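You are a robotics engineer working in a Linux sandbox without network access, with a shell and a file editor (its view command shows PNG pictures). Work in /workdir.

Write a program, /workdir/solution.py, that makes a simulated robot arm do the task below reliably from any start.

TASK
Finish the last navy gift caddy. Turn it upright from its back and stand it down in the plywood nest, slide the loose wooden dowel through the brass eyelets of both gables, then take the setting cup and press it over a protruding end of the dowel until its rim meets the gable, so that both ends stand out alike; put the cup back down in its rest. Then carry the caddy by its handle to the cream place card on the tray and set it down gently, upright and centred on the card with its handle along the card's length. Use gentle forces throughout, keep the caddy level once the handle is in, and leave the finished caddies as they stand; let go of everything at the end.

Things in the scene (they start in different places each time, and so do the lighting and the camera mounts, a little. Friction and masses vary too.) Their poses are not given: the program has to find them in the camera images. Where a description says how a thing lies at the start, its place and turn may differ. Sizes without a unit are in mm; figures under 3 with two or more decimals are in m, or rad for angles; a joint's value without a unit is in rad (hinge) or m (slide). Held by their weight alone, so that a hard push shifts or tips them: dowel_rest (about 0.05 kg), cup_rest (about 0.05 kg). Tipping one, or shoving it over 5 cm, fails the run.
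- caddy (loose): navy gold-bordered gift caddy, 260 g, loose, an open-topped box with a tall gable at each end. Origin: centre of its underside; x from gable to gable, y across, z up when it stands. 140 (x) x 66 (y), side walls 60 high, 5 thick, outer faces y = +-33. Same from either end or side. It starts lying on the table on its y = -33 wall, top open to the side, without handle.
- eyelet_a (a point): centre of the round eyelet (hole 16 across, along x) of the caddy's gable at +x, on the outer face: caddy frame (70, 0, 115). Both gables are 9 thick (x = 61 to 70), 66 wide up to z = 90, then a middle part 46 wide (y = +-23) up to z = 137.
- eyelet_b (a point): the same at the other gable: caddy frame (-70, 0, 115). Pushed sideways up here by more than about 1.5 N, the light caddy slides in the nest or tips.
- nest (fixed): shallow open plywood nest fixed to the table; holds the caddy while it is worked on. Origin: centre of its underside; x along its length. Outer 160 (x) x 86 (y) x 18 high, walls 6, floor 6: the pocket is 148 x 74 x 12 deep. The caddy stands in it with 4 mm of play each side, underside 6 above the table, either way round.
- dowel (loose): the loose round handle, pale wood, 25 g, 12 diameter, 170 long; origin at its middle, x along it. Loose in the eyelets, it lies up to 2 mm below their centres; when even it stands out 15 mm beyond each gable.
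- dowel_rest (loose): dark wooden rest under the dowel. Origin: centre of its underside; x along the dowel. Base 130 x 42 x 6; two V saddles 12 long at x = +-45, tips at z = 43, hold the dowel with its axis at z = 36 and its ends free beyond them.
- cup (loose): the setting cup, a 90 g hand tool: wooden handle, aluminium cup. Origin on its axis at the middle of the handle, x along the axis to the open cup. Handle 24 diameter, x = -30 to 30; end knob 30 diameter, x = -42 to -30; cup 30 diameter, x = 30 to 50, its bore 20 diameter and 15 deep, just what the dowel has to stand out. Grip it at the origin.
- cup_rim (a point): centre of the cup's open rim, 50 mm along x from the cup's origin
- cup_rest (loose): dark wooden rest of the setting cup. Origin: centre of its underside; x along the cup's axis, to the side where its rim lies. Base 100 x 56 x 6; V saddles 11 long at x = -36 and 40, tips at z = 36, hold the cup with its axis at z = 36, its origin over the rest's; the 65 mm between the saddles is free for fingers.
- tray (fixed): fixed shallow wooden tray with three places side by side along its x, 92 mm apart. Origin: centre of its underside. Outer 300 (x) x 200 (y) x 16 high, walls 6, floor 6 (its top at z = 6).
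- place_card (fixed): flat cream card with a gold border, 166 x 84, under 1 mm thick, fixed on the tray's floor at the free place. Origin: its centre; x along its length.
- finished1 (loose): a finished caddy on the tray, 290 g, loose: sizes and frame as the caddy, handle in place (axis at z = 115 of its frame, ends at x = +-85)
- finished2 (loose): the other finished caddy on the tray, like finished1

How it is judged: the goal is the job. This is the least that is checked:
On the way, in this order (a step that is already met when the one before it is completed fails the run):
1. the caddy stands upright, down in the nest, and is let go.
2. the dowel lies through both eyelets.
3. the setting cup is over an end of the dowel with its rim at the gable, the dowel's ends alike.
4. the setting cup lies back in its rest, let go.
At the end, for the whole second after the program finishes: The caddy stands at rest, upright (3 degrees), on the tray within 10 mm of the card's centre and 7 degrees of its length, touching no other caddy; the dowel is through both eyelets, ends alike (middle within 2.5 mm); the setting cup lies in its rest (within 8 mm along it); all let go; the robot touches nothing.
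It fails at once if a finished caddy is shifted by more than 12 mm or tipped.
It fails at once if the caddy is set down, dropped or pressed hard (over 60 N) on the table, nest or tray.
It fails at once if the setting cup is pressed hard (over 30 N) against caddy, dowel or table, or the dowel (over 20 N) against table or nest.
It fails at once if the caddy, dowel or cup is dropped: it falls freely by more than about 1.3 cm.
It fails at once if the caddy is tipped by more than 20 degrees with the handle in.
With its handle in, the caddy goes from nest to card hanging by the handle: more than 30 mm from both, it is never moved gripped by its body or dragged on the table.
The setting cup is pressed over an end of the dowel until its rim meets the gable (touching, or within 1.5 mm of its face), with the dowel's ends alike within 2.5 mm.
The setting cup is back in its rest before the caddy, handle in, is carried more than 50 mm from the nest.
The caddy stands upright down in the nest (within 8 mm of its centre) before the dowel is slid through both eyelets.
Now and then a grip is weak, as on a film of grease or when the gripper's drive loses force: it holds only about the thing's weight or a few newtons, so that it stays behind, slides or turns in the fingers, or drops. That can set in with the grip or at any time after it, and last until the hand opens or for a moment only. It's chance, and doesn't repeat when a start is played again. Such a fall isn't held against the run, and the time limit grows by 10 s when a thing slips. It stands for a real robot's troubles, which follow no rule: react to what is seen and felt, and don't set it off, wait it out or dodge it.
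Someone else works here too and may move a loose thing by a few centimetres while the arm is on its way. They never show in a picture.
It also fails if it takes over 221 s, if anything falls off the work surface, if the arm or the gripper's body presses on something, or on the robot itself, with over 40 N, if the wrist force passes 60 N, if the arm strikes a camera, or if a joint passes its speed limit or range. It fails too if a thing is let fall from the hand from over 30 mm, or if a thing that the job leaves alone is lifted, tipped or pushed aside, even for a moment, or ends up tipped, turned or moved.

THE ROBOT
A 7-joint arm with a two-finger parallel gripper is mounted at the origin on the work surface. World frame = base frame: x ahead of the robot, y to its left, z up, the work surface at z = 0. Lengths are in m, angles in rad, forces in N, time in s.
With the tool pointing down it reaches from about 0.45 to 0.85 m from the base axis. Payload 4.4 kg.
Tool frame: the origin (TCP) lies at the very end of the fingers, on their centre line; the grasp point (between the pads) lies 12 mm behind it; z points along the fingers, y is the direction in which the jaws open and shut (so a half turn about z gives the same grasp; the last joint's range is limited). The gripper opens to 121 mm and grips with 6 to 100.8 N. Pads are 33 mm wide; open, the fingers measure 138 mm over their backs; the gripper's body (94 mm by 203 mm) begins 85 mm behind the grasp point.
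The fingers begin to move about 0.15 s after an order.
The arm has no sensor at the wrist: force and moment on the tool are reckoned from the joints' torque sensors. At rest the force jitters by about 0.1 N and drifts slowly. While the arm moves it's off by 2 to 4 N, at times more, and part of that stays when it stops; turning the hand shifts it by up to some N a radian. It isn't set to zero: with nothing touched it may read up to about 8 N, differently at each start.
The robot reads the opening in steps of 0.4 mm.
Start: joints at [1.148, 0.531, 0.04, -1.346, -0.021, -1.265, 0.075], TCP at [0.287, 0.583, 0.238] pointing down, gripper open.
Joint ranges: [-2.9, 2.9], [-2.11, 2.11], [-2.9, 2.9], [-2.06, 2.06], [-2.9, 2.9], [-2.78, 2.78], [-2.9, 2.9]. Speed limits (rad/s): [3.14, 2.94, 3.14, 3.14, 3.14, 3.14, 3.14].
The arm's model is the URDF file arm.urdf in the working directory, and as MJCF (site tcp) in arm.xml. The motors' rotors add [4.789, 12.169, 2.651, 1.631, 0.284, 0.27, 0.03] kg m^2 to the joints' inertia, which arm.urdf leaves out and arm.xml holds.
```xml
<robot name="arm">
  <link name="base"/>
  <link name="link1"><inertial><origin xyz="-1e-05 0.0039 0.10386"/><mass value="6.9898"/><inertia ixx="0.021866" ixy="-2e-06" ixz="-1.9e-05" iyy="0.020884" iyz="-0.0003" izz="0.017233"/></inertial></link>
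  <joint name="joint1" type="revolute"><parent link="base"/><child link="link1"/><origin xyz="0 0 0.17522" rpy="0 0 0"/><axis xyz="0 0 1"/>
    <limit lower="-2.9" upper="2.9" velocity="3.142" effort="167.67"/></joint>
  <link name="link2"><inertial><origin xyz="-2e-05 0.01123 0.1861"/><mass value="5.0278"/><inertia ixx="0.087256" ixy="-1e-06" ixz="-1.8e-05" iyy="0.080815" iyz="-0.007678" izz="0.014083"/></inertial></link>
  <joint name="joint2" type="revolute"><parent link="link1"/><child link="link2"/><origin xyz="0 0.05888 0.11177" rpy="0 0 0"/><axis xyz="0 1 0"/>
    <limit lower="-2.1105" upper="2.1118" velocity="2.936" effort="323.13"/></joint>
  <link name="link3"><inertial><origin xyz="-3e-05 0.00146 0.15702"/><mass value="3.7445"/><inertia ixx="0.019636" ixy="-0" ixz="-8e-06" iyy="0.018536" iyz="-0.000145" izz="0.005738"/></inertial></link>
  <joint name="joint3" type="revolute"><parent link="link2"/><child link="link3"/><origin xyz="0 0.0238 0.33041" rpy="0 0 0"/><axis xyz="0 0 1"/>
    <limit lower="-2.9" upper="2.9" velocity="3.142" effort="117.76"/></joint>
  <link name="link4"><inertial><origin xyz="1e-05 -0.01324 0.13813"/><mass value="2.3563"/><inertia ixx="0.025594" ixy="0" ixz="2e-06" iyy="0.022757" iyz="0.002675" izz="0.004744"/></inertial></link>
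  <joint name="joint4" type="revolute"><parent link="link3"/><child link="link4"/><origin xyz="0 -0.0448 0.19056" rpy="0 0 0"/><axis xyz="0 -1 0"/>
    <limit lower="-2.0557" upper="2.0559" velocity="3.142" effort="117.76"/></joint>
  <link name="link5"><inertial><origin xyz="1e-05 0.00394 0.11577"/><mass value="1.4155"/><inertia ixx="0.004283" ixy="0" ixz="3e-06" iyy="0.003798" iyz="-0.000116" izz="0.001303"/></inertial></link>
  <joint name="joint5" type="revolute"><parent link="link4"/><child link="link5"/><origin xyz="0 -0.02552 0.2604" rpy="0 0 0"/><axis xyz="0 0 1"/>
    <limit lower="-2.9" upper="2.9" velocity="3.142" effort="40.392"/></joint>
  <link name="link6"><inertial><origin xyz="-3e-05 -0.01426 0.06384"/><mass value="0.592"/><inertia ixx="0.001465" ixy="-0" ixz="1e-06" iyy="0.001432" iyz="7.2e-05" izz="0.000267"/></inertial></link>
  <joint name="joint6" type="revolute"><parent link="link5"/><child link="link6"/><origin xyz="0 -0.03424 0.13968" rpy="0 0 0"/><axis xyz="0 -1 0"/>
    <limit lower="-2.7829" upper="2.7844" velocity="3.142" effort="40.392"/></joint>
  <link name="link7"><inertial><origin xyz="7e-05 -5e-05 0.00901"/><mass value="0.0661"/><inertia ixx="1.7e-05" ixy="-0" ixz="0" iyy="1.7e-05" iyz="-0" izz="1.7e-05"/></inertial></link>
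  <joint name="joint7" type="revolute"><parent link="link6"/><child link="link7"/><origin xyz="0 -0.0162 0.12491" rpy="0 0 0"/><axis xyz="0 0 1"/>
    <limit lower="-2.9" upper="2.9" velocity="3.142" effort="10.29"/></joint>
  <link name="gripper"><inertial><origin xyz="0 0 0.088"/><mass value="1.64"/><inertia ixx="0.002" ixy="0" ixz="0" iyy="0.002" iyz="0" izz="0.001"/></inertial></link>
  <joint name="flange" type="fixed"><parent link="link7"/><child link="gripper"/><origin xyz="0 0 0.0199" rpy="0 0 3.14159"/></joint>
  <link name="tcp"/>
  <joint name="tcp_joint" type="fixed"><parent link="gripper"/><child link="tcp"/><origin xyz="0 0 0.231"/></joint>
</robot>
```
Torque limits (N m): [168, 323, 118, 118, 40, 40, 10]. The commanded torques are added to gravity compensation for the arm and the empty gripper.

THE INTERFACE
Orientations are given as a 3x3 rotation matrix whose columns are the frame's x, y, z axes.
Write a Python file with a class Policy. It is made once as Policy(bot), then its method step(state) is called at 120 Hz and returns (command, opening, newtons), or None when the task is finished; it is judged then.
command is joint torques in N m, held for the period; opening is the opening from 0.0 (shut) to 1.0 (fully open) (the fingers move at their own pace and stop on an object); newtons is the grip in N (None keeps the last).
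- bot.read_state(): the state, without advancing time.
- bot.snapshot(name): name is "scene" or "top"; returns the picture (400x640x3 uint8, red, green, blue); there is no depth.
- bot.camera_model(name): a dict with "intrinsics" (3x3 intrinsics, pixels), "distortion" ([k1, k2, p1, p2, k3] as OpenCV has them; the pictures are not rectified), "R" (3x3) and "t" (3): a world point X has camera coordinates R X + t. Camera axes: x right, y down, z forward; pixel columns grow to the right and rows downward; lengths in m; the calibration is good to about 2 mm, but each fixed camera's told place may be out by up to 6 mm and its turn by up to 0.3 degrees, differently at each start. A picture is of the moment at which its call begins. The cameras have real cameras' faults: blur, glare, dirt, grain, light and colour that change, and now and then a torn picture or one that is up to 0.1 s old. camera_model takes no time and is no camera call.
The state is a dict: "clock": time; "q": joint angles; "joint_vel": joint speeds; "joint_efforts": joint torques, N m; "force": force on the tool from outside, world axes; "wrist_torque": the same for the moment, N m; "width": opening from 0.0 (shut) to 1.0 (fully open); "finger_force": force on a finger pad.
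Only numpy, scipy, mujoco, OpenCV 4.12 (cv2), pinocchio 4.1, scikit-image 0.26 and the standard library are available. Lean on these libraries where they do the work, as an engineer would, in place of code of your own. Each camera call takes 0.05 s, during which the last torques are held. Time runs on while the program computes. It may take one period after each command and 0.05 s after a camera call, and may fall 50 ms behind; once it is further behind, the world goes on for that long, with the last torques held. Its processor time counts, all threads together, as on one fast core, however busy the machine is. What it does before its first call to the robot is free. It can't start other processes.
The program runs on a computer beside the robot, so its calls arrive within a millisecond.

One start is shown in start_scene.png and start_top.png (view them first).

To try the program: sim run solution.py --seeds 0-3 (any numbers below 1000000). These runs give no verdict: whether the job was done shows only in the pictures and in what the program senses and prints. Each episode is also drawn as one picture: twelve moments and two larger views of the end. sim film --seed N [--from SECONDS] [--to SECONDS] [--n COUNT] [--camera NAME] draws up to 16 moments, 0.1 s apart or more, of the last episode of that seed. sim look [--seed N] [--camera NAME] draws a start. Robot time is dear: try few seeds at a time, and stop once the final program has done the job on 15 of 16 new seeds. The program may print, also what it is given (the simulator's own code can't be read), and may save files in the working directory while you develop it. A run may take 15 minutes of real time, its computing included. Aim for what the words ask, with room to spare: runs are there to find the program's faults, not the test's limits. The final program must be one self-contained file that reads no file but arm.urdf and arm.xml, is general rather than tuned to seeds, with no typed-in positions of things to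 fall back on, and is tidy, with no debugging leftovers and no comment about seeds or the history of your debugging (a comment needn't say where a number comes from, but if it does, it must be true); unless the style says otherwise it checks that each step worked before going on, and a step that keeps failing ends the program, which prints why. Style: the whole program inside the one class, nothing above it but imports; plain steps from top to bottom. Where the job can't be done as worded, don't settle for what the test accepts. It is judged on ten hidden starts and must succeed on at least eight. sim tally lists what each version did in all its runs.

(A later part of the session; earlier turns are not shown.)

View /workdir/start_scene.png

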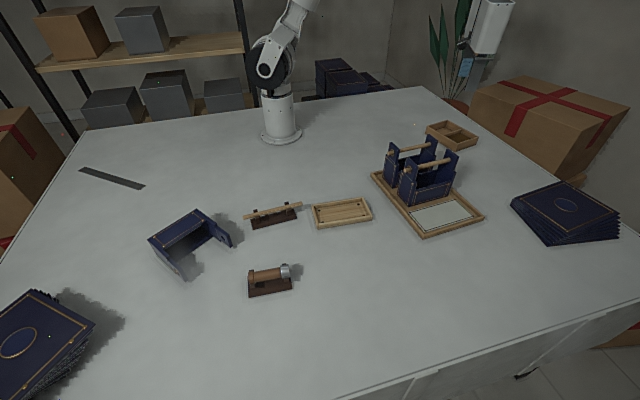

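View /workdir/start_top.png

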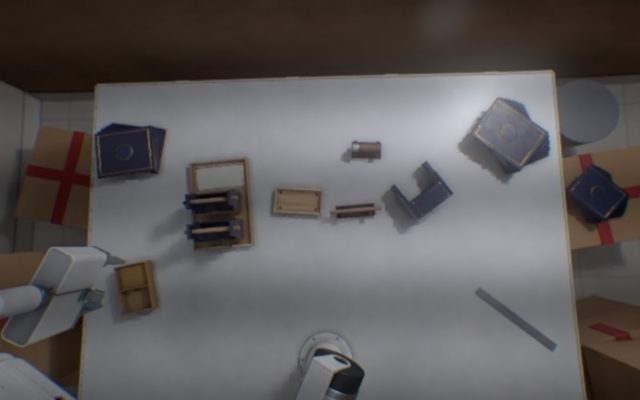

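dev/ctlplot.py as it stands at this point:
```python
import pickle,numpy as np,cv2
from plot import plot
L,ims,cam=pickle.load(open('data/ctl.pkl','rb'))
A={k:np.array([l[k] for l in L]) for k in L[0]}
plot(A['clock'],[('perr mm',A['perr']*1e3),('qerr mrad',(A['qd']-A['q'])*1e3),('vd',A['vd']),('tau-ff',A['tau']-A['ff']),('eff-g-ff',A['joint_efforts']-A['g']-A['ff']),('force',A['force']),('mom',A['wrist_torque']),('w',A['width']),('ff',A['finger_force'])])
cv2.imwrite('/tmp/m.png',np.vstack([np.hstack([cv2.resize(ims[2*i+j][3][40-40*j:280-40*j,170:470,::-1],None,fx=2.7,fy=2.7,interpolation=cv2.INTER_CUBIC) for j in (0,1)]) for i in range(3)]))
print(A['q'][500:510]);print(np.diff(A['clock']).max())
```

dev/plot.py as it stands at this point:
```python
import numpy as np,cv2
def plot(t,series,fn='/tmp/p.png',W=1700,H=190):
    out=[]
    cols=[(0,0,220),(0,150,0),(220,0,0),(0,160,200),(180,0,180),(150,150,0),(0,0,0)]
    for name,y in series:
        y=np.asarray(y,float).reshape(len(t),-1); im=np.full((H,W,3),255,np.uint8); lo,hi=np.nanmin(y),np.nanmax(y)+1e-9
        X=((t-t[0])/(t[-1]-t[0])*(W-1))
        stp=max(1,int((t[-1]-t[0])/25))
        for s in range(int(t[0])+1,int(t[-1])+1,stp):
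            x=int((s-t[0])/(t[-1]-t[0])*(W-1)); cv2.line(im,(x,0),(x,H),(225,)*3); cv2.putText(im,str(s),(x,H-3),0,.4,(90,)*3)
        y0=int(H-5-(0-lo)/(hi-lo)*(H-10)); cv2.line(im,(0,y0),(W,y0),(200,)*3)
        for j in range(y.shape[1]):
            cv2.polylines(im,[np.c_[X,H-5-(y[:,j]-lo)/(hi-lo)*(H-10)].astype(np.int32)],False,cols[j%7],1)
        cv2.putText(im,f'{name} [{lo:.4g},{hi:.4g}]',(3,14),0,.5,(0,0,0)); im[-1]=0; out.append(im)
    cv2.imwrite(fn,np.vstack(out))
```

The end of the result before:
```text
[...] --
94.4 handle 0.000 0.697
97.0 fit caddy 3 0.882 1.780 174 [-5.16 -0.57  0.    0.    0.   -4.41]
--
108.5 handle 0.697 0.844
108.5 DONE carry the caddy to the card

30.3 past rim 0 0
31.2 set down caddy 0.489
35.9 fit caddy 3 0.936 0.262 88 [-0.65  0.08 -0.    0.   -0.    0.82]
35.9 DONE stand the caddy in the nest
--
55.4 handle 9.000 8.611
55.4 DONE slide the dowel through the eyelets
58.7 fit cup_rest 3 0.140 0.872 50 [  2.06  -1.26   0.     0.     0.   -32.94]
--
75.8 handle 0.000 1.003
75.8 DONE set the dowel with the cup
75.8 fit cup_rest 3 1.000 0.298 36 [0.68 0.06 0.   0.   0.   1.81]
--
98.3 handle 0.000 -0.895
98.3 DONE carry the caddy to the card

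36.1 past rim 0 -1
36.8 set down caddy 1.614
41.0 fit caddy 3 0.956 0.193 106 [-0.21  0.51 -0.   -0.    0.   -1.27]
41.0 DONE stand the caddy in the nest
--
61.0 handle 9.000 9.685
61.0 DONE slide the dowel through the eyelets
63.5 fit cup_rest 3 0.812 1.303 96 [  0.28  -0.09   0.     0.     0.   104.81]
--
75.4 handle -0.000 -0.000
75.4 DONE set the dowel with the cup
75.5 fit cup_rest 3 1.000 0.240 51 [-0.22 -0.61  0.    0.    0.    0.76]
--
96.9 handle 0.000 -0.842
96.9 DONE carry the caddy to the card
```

```bash
cd /workdir && md5sum solution.py; sim run solution.py --seeds 145-148 | grep -v drawn
```

```text
b0bdbefcc145375afa22714ecaa21b36  solution.py
seed 145: ran (91.28 s, 0.11 s of it while the program computed)
  peaks (forces smoothed over 0.04 s; joint_speed as a share of its limit): {'wrist_N': 4.99, 'joint_speed': 0.65}
  printed:
    90.0 s: the finished caddy stands on the card.
seed 146: ran (87.87 s, 0.05 s of it while the program computed)
  peaks (forces smoothed over 0.04 s; joint_speed as a share of its limit): {'wrist_N': 5.87, 'joint_speed': 0.66}
  printed:
    86.6 s: the finished caddy stands on the card.
seed 147: ran (109.92 s, 0.1 s of it while the program computed)
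  peaks (forces smoothed over 0.04 s; joint_speed as a share of its limit): {'wrist_N': 5.79, 'joint_speed': 0.66}; upsets: ['caddy was moved 27 mm at 12.8 s']
  printed:
    44.5 s: trying to slide the dowel through the eyelets, but the dowel slipped in the fingers.
    108.6 s: the finished caddy stands on the card.
seed 148: ran (106.32 s)
  peaks (forces smoothed over 0.04 s; joint_speed as a share of its limit): {'wrist_N': 5.8, 'joint_speed': 0.66}
  printed:
    17.0 s: trying to stand the caddy in the nest, but the caddy slipped in the fingers.
    105.0 s: the finished caddy stands on the card.
4 run
```

```bash
cd /workdir && sim run solution.py --seeds 149-152 | grep -v drawn
```

```text
seed 149: ran (113.58 s, 0.16 s of it while the program computed)
  peaks (forces smoothed over 0.04 s; joint_speed as a share of its limit): {'wrist_N': 5.58, 'joint_speed': 0.66}; upsets: ['caddy was moved 23 mm at 12.5 s']
  printed:
    22.4 s: trying to stand the caddy in the nest, but the caddy slipped in the fingers.
    112.3 s: the finished caddy stands on the card.
seed 150: ran (100.35 s, 0.05 s of it while the program computed)
  peaks (forces smoothed over 0.04 s; joint_speed as a share of its limit): {'wrist_N': 5.14, 'joint_speed': 0.65}
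  printed:
    99.0 s: the finished caddy stands on the card.
seed 151: ran (90.03 s)
  peaks (forces smoothed over 0.04 s; joint_speed as a share of its limit): {'wrist_N': 5.35, 'joint_speed': 0.66}
  printed:
    88.7 s: the finished caddy stands on the card.
seed 152: ran (141.43 s, 0.27 s of it while the program computed)
  peaks (forces smoothed over 0.04 s; joint_speed as a share of its limit): {'wrist_N': 9.77, 'joint_speed': 0.66}; upsets: ['caddy was moved 19 mm at 12.9 s']
  printed:
    49.0 s: trying to slide the dowel through the eyelets, but the dowel slipped in the fingers.
    72.7 s: trying to slide the dowel through the eyelets, but the dowel has moved in the fingers.
    140.1 s: the finished caddy stands on the card.
4 run
```

```bash
cd /workdir && sim run solution.py --seeds 153-156 | grep -v drawn
```

```text
seed 153: ran (93.9 s)
  peaks (forces smoothed over 0.04 s; joint_speed as a share of its limit): {'wrist_N': 6.5, 'joint_speed': 0.66}; upsets: ['caddy was moved 26 mm at 11.9 s']
  printed:
    92.6 s: the finished caddy stands on the card.
seed 154: ran (132.47 s, 0.27 s of it while the program computed)
  peaks (forces smoothed over 0.04 s; joint_speed as a share of its limit): {'wrist_N': 10.72, 'joint_speed': 0.65}
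  printed:
    48.7 s: trying to slide the dowel through the eyelets, but the dowel missed an eyelet.
    108.7 s: trying to carry the caddy to the card, but the caddy slipped in the fingers.
    131.2 s: the finished caddy stands on the card.
seed 155: ran (93.76 s)
  peaks (forces smoothed over 0.04 s; joint_speed as a share of its limit): {'wrist_N': 4.5, 'joint_speed': 0.66}
  printed:
    92.5 s: the finished caddy stands on the card.
seed 156: ran (101.92 s)
  peaks (forces smoothed over 0.04 s; joint_speed as a share of its limit): {'wrist_N': 6.0, 'joint_speed': 0.66}; upsets: ['caddy was moved 20 mm at 13.6 s']
  printed:
    100.6 s: the finished caddy stands on the card.
4 run
```

```bash
cd /workdir && sim run solution.py --seeds 157-160 | grep -v drawn; md5sum solution.py; sim tally | tail -4; sim film --seed 154 --from 44 --to 60 --n 8 --camera scene;  sim film --seed 154 --from 106 --to 118 --n 8 --camera scene; sim film --seed 152 --from 47 --to 90 --n 8 --camera scene; python - <<'E'
import cv2,numpy as np,glob,os
T=[]
for s in range(145,161):
    im=cv2.imread(glob.glob(f'pics/film_*_{s}.png')[0])
    c=cv2.resize(im[675+90:675+350,780:1160],None,fx=1.3,fy=1.3,interpolation=cv2.INTER_CUBIC)
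    cv2.putText(c,str(s),(5,20),0,.7,(0,255,255),2); T.append(c)
cv2.imwrite('/tmp/m.png',np.vstack([np.hstack(T[i:i+4]) for i in range(0,16,4)]))
cv2.imwrite('/tmp/p.png',np.vstack([cv2.imread(f) for f in sorted(glob.glob('pics/part_*'),key=os.path.getmtime)[-3:]]))
E
```

View /tmp/m.png

View /tmp/p.png

```text
seed 157: ran (155.22 s, 0.2 s of it while the program computed)
  peaks (forces smoothed over 0.04 s; joint_speed as a share of its limit): {'wrist_N': 5.03, 'joint_speed': 0.65}; upsets: ['caddy was moved 33 mm at 12.9 s']
  printed:
    52.0 s: trying to slide the dowel through the eyelets, but the dowel slipped in the fingers.
    94.5 s: trying to set the dowel with the cup, but the cup is gone from its place.
    130.6 s: trying to carry the caddy to the card, but the caddy slipped in the fingers.
    153.9 s: the finished caddy stands on the card.
seed 158: ran (126.12 s, 0.05 s of it while the program computed)
  peaks (forces smoothed over 0.04 s; joint_speed as a share of its limit): {'wrist_N': 6.29, 'joint_speed': 0.66}; upsets: ['caddy was moved 27 mm at 12.7 s']
  printed:
    45.9 s: trying to slide the dowel through the eyelets, but the dowel slipped in the fingers.
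    61.6 s: trying to slide the dowel through the eyelets, but the dowel slipped in the fingers.
    124.8 s: the finished caddy stands on the card.
seed 159: ran (96.14 s)
  peaks (forces smoothed over 0.04 s; joint_speed as a share of its limit): {'wrist_N': 4.62, 'joint_speed': 0.66}; upsets: ['caddy was moved 19 mm at 12.0 s']
  printed:
    94.8 s: the finished caddy stands on the card.
seed 160: ran (99.26 s)
  peaks (forces smoothed over 0.04 s; joint_speed as a share of its limit): {'wrist_N': 6.71, 'joint_speed': 0.66}; upsets: ['caddy was moved 26 mm at 15.7 s']
  printed:
    98.0 s: the finished caddy stands on the card.
4 run
b0bdbefcc145375afa22714ecaa21b36  solution.py
version 24, solution.py: 1 runs, on seeds 144; peak wrist force 6 N, highest fall 0 mm, largest shift of a thing to be left alone 0 mm
version 25, dev/dbg.py: 1 runs, on seeds 144; peak wrist force 8 N, highest fall 0 mm, largest shift of a thing to be left alone 0 mm
version 26, dev/dbg.py: 3 runs, on seeds 139-140,144; peak wrist force 6 N, highest fall 0 mm, largest shift of a thing to be left alone 0 mm
version 27, solution.py as it stands: 16 runs, on seeds 145-160; peak wrist force 11 N, highest fall 2 mm, largest shift of a thing to be left alone 4 mm
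picture: /workdir/pics/part_19_154.png
picture: /workdir/pics/part_20_154.png
picture: /workdir/pics/part_21_152.png
```

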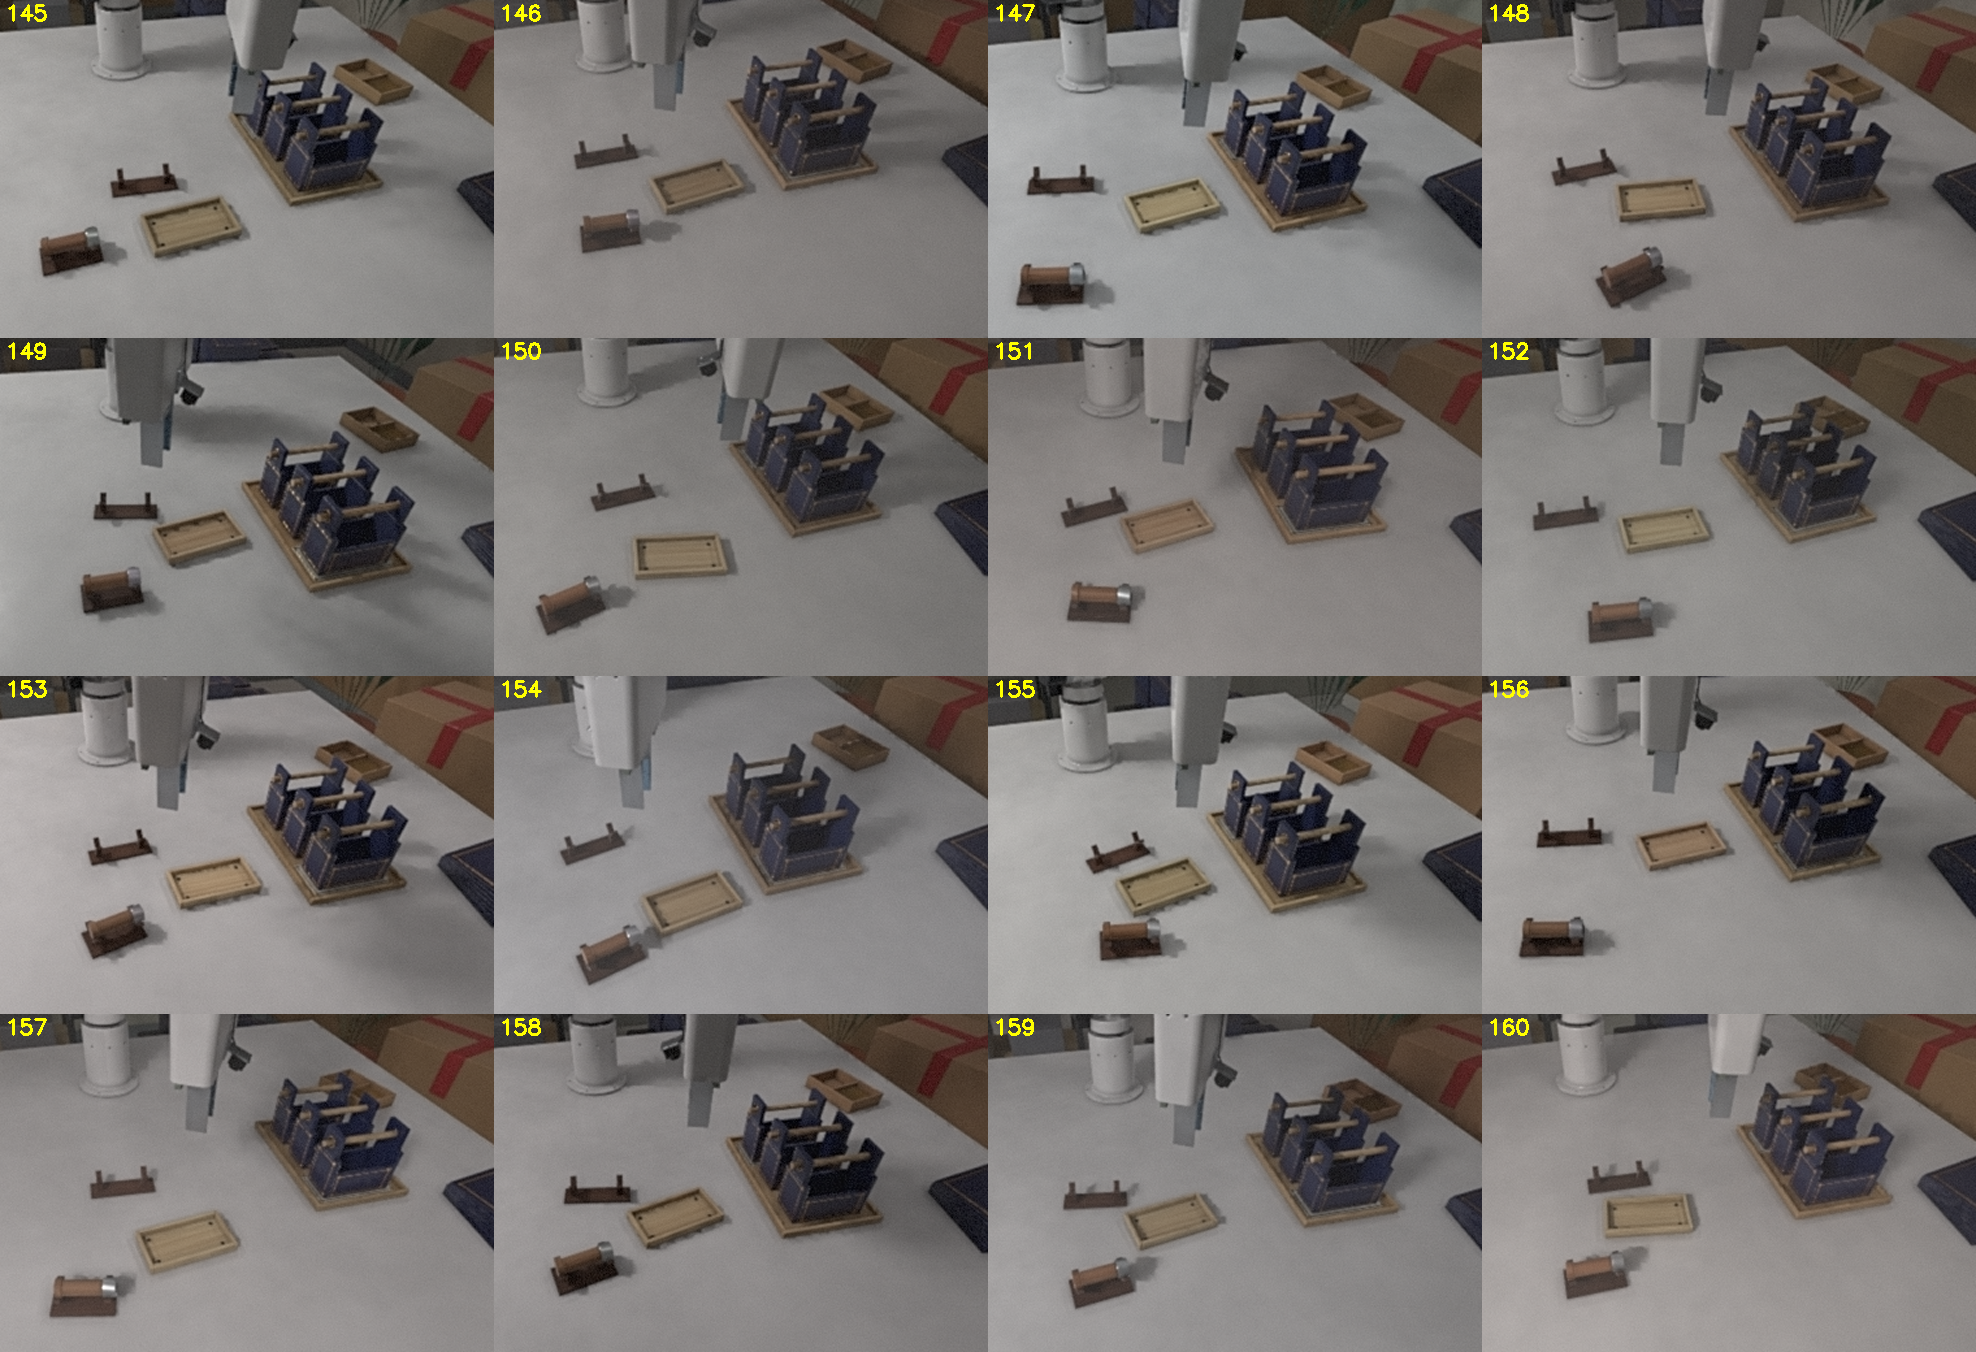

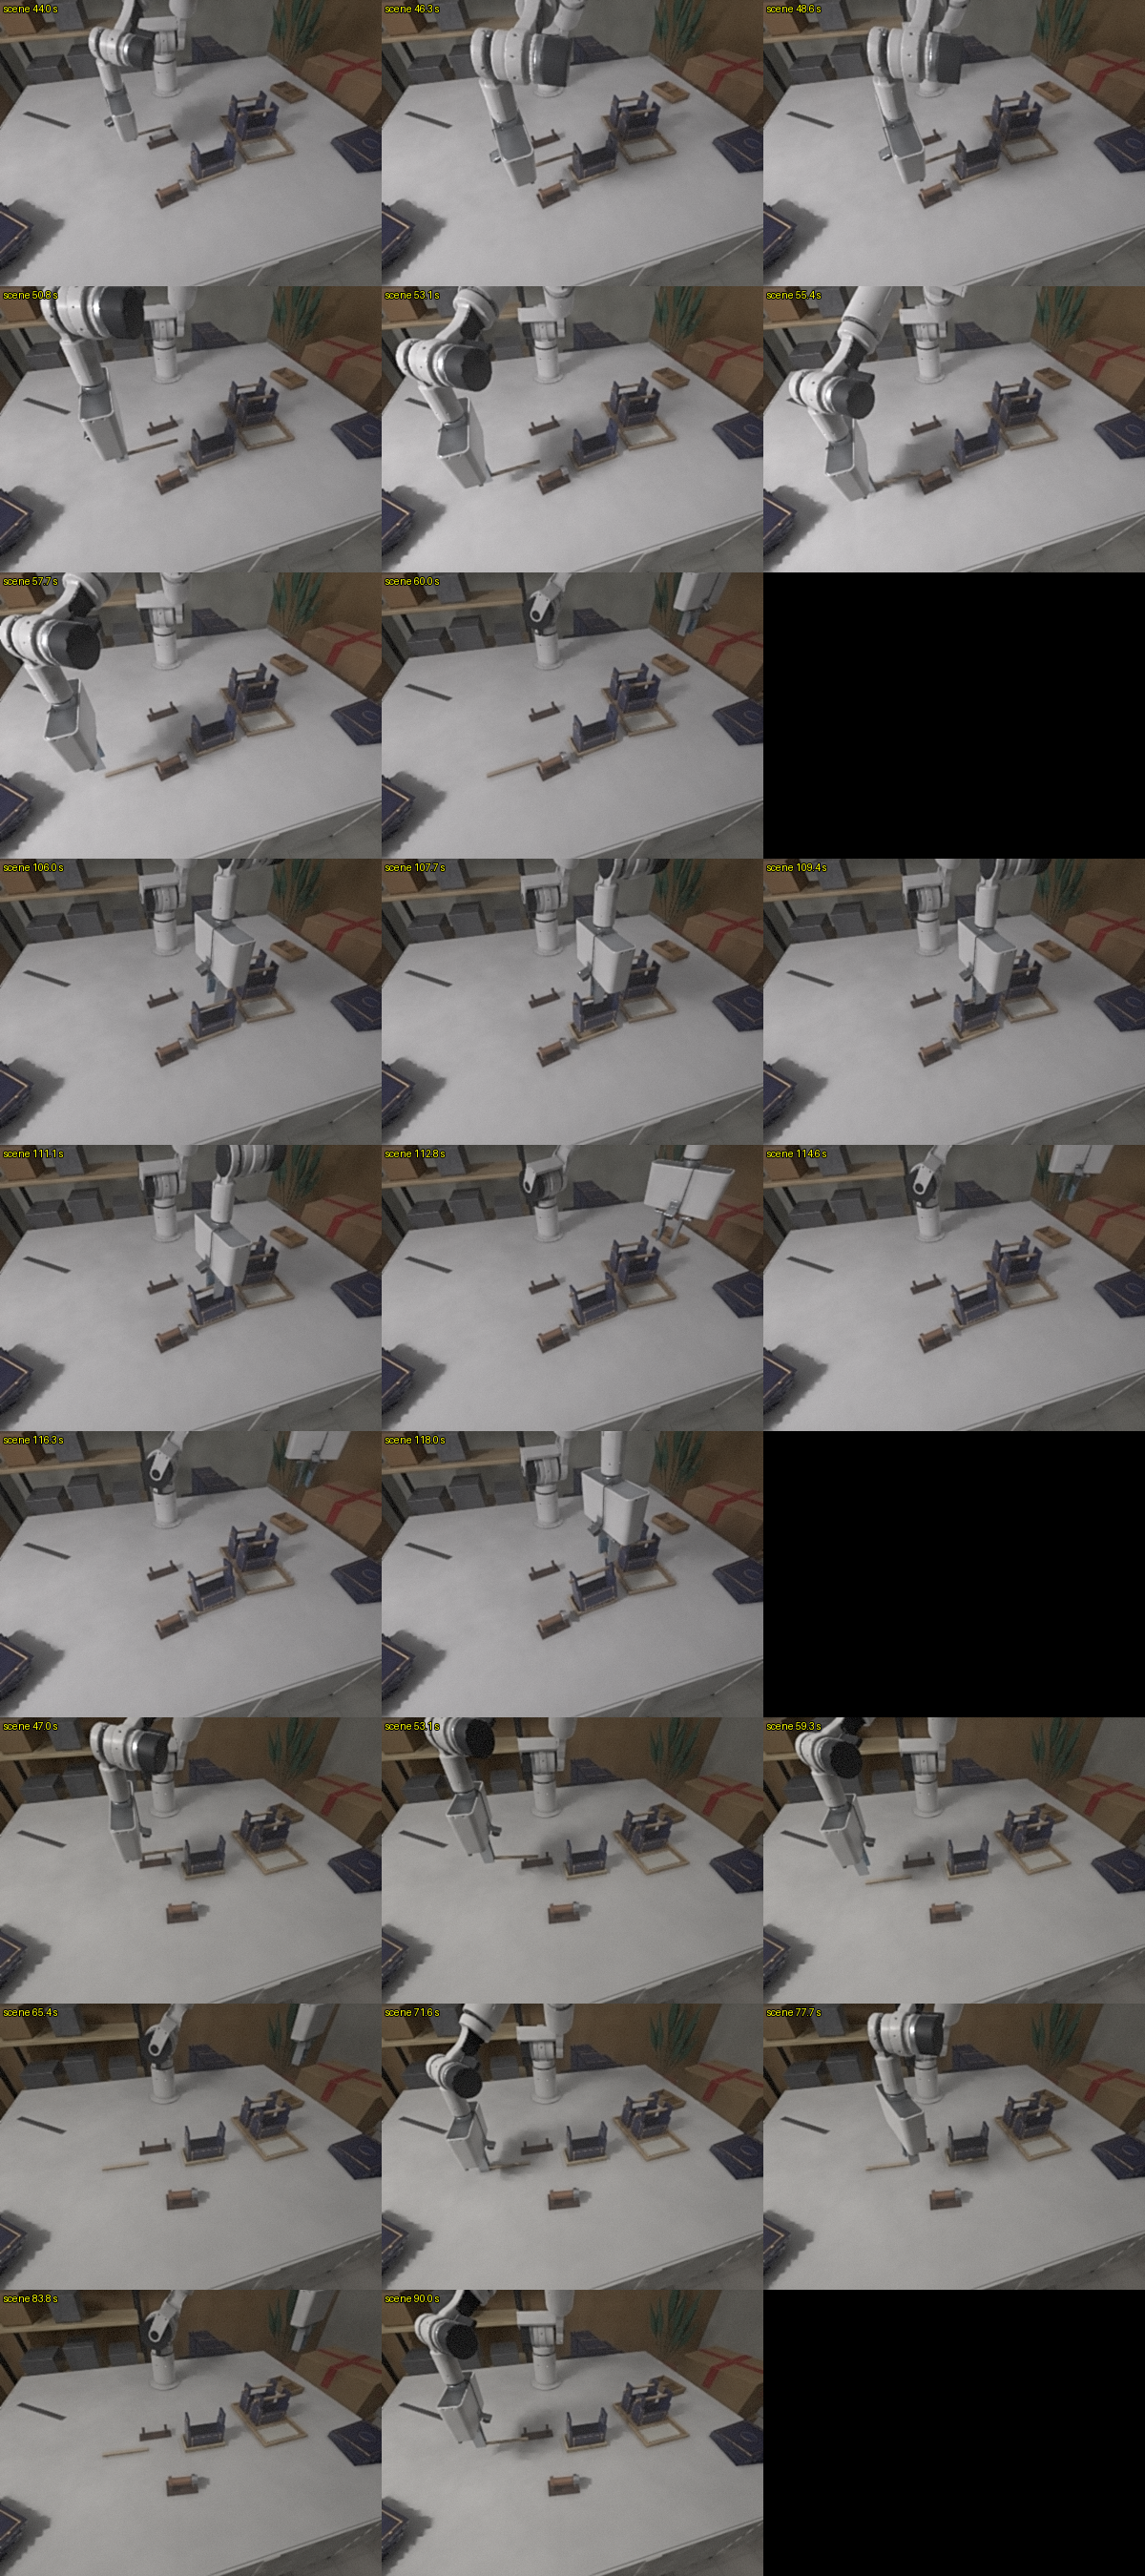

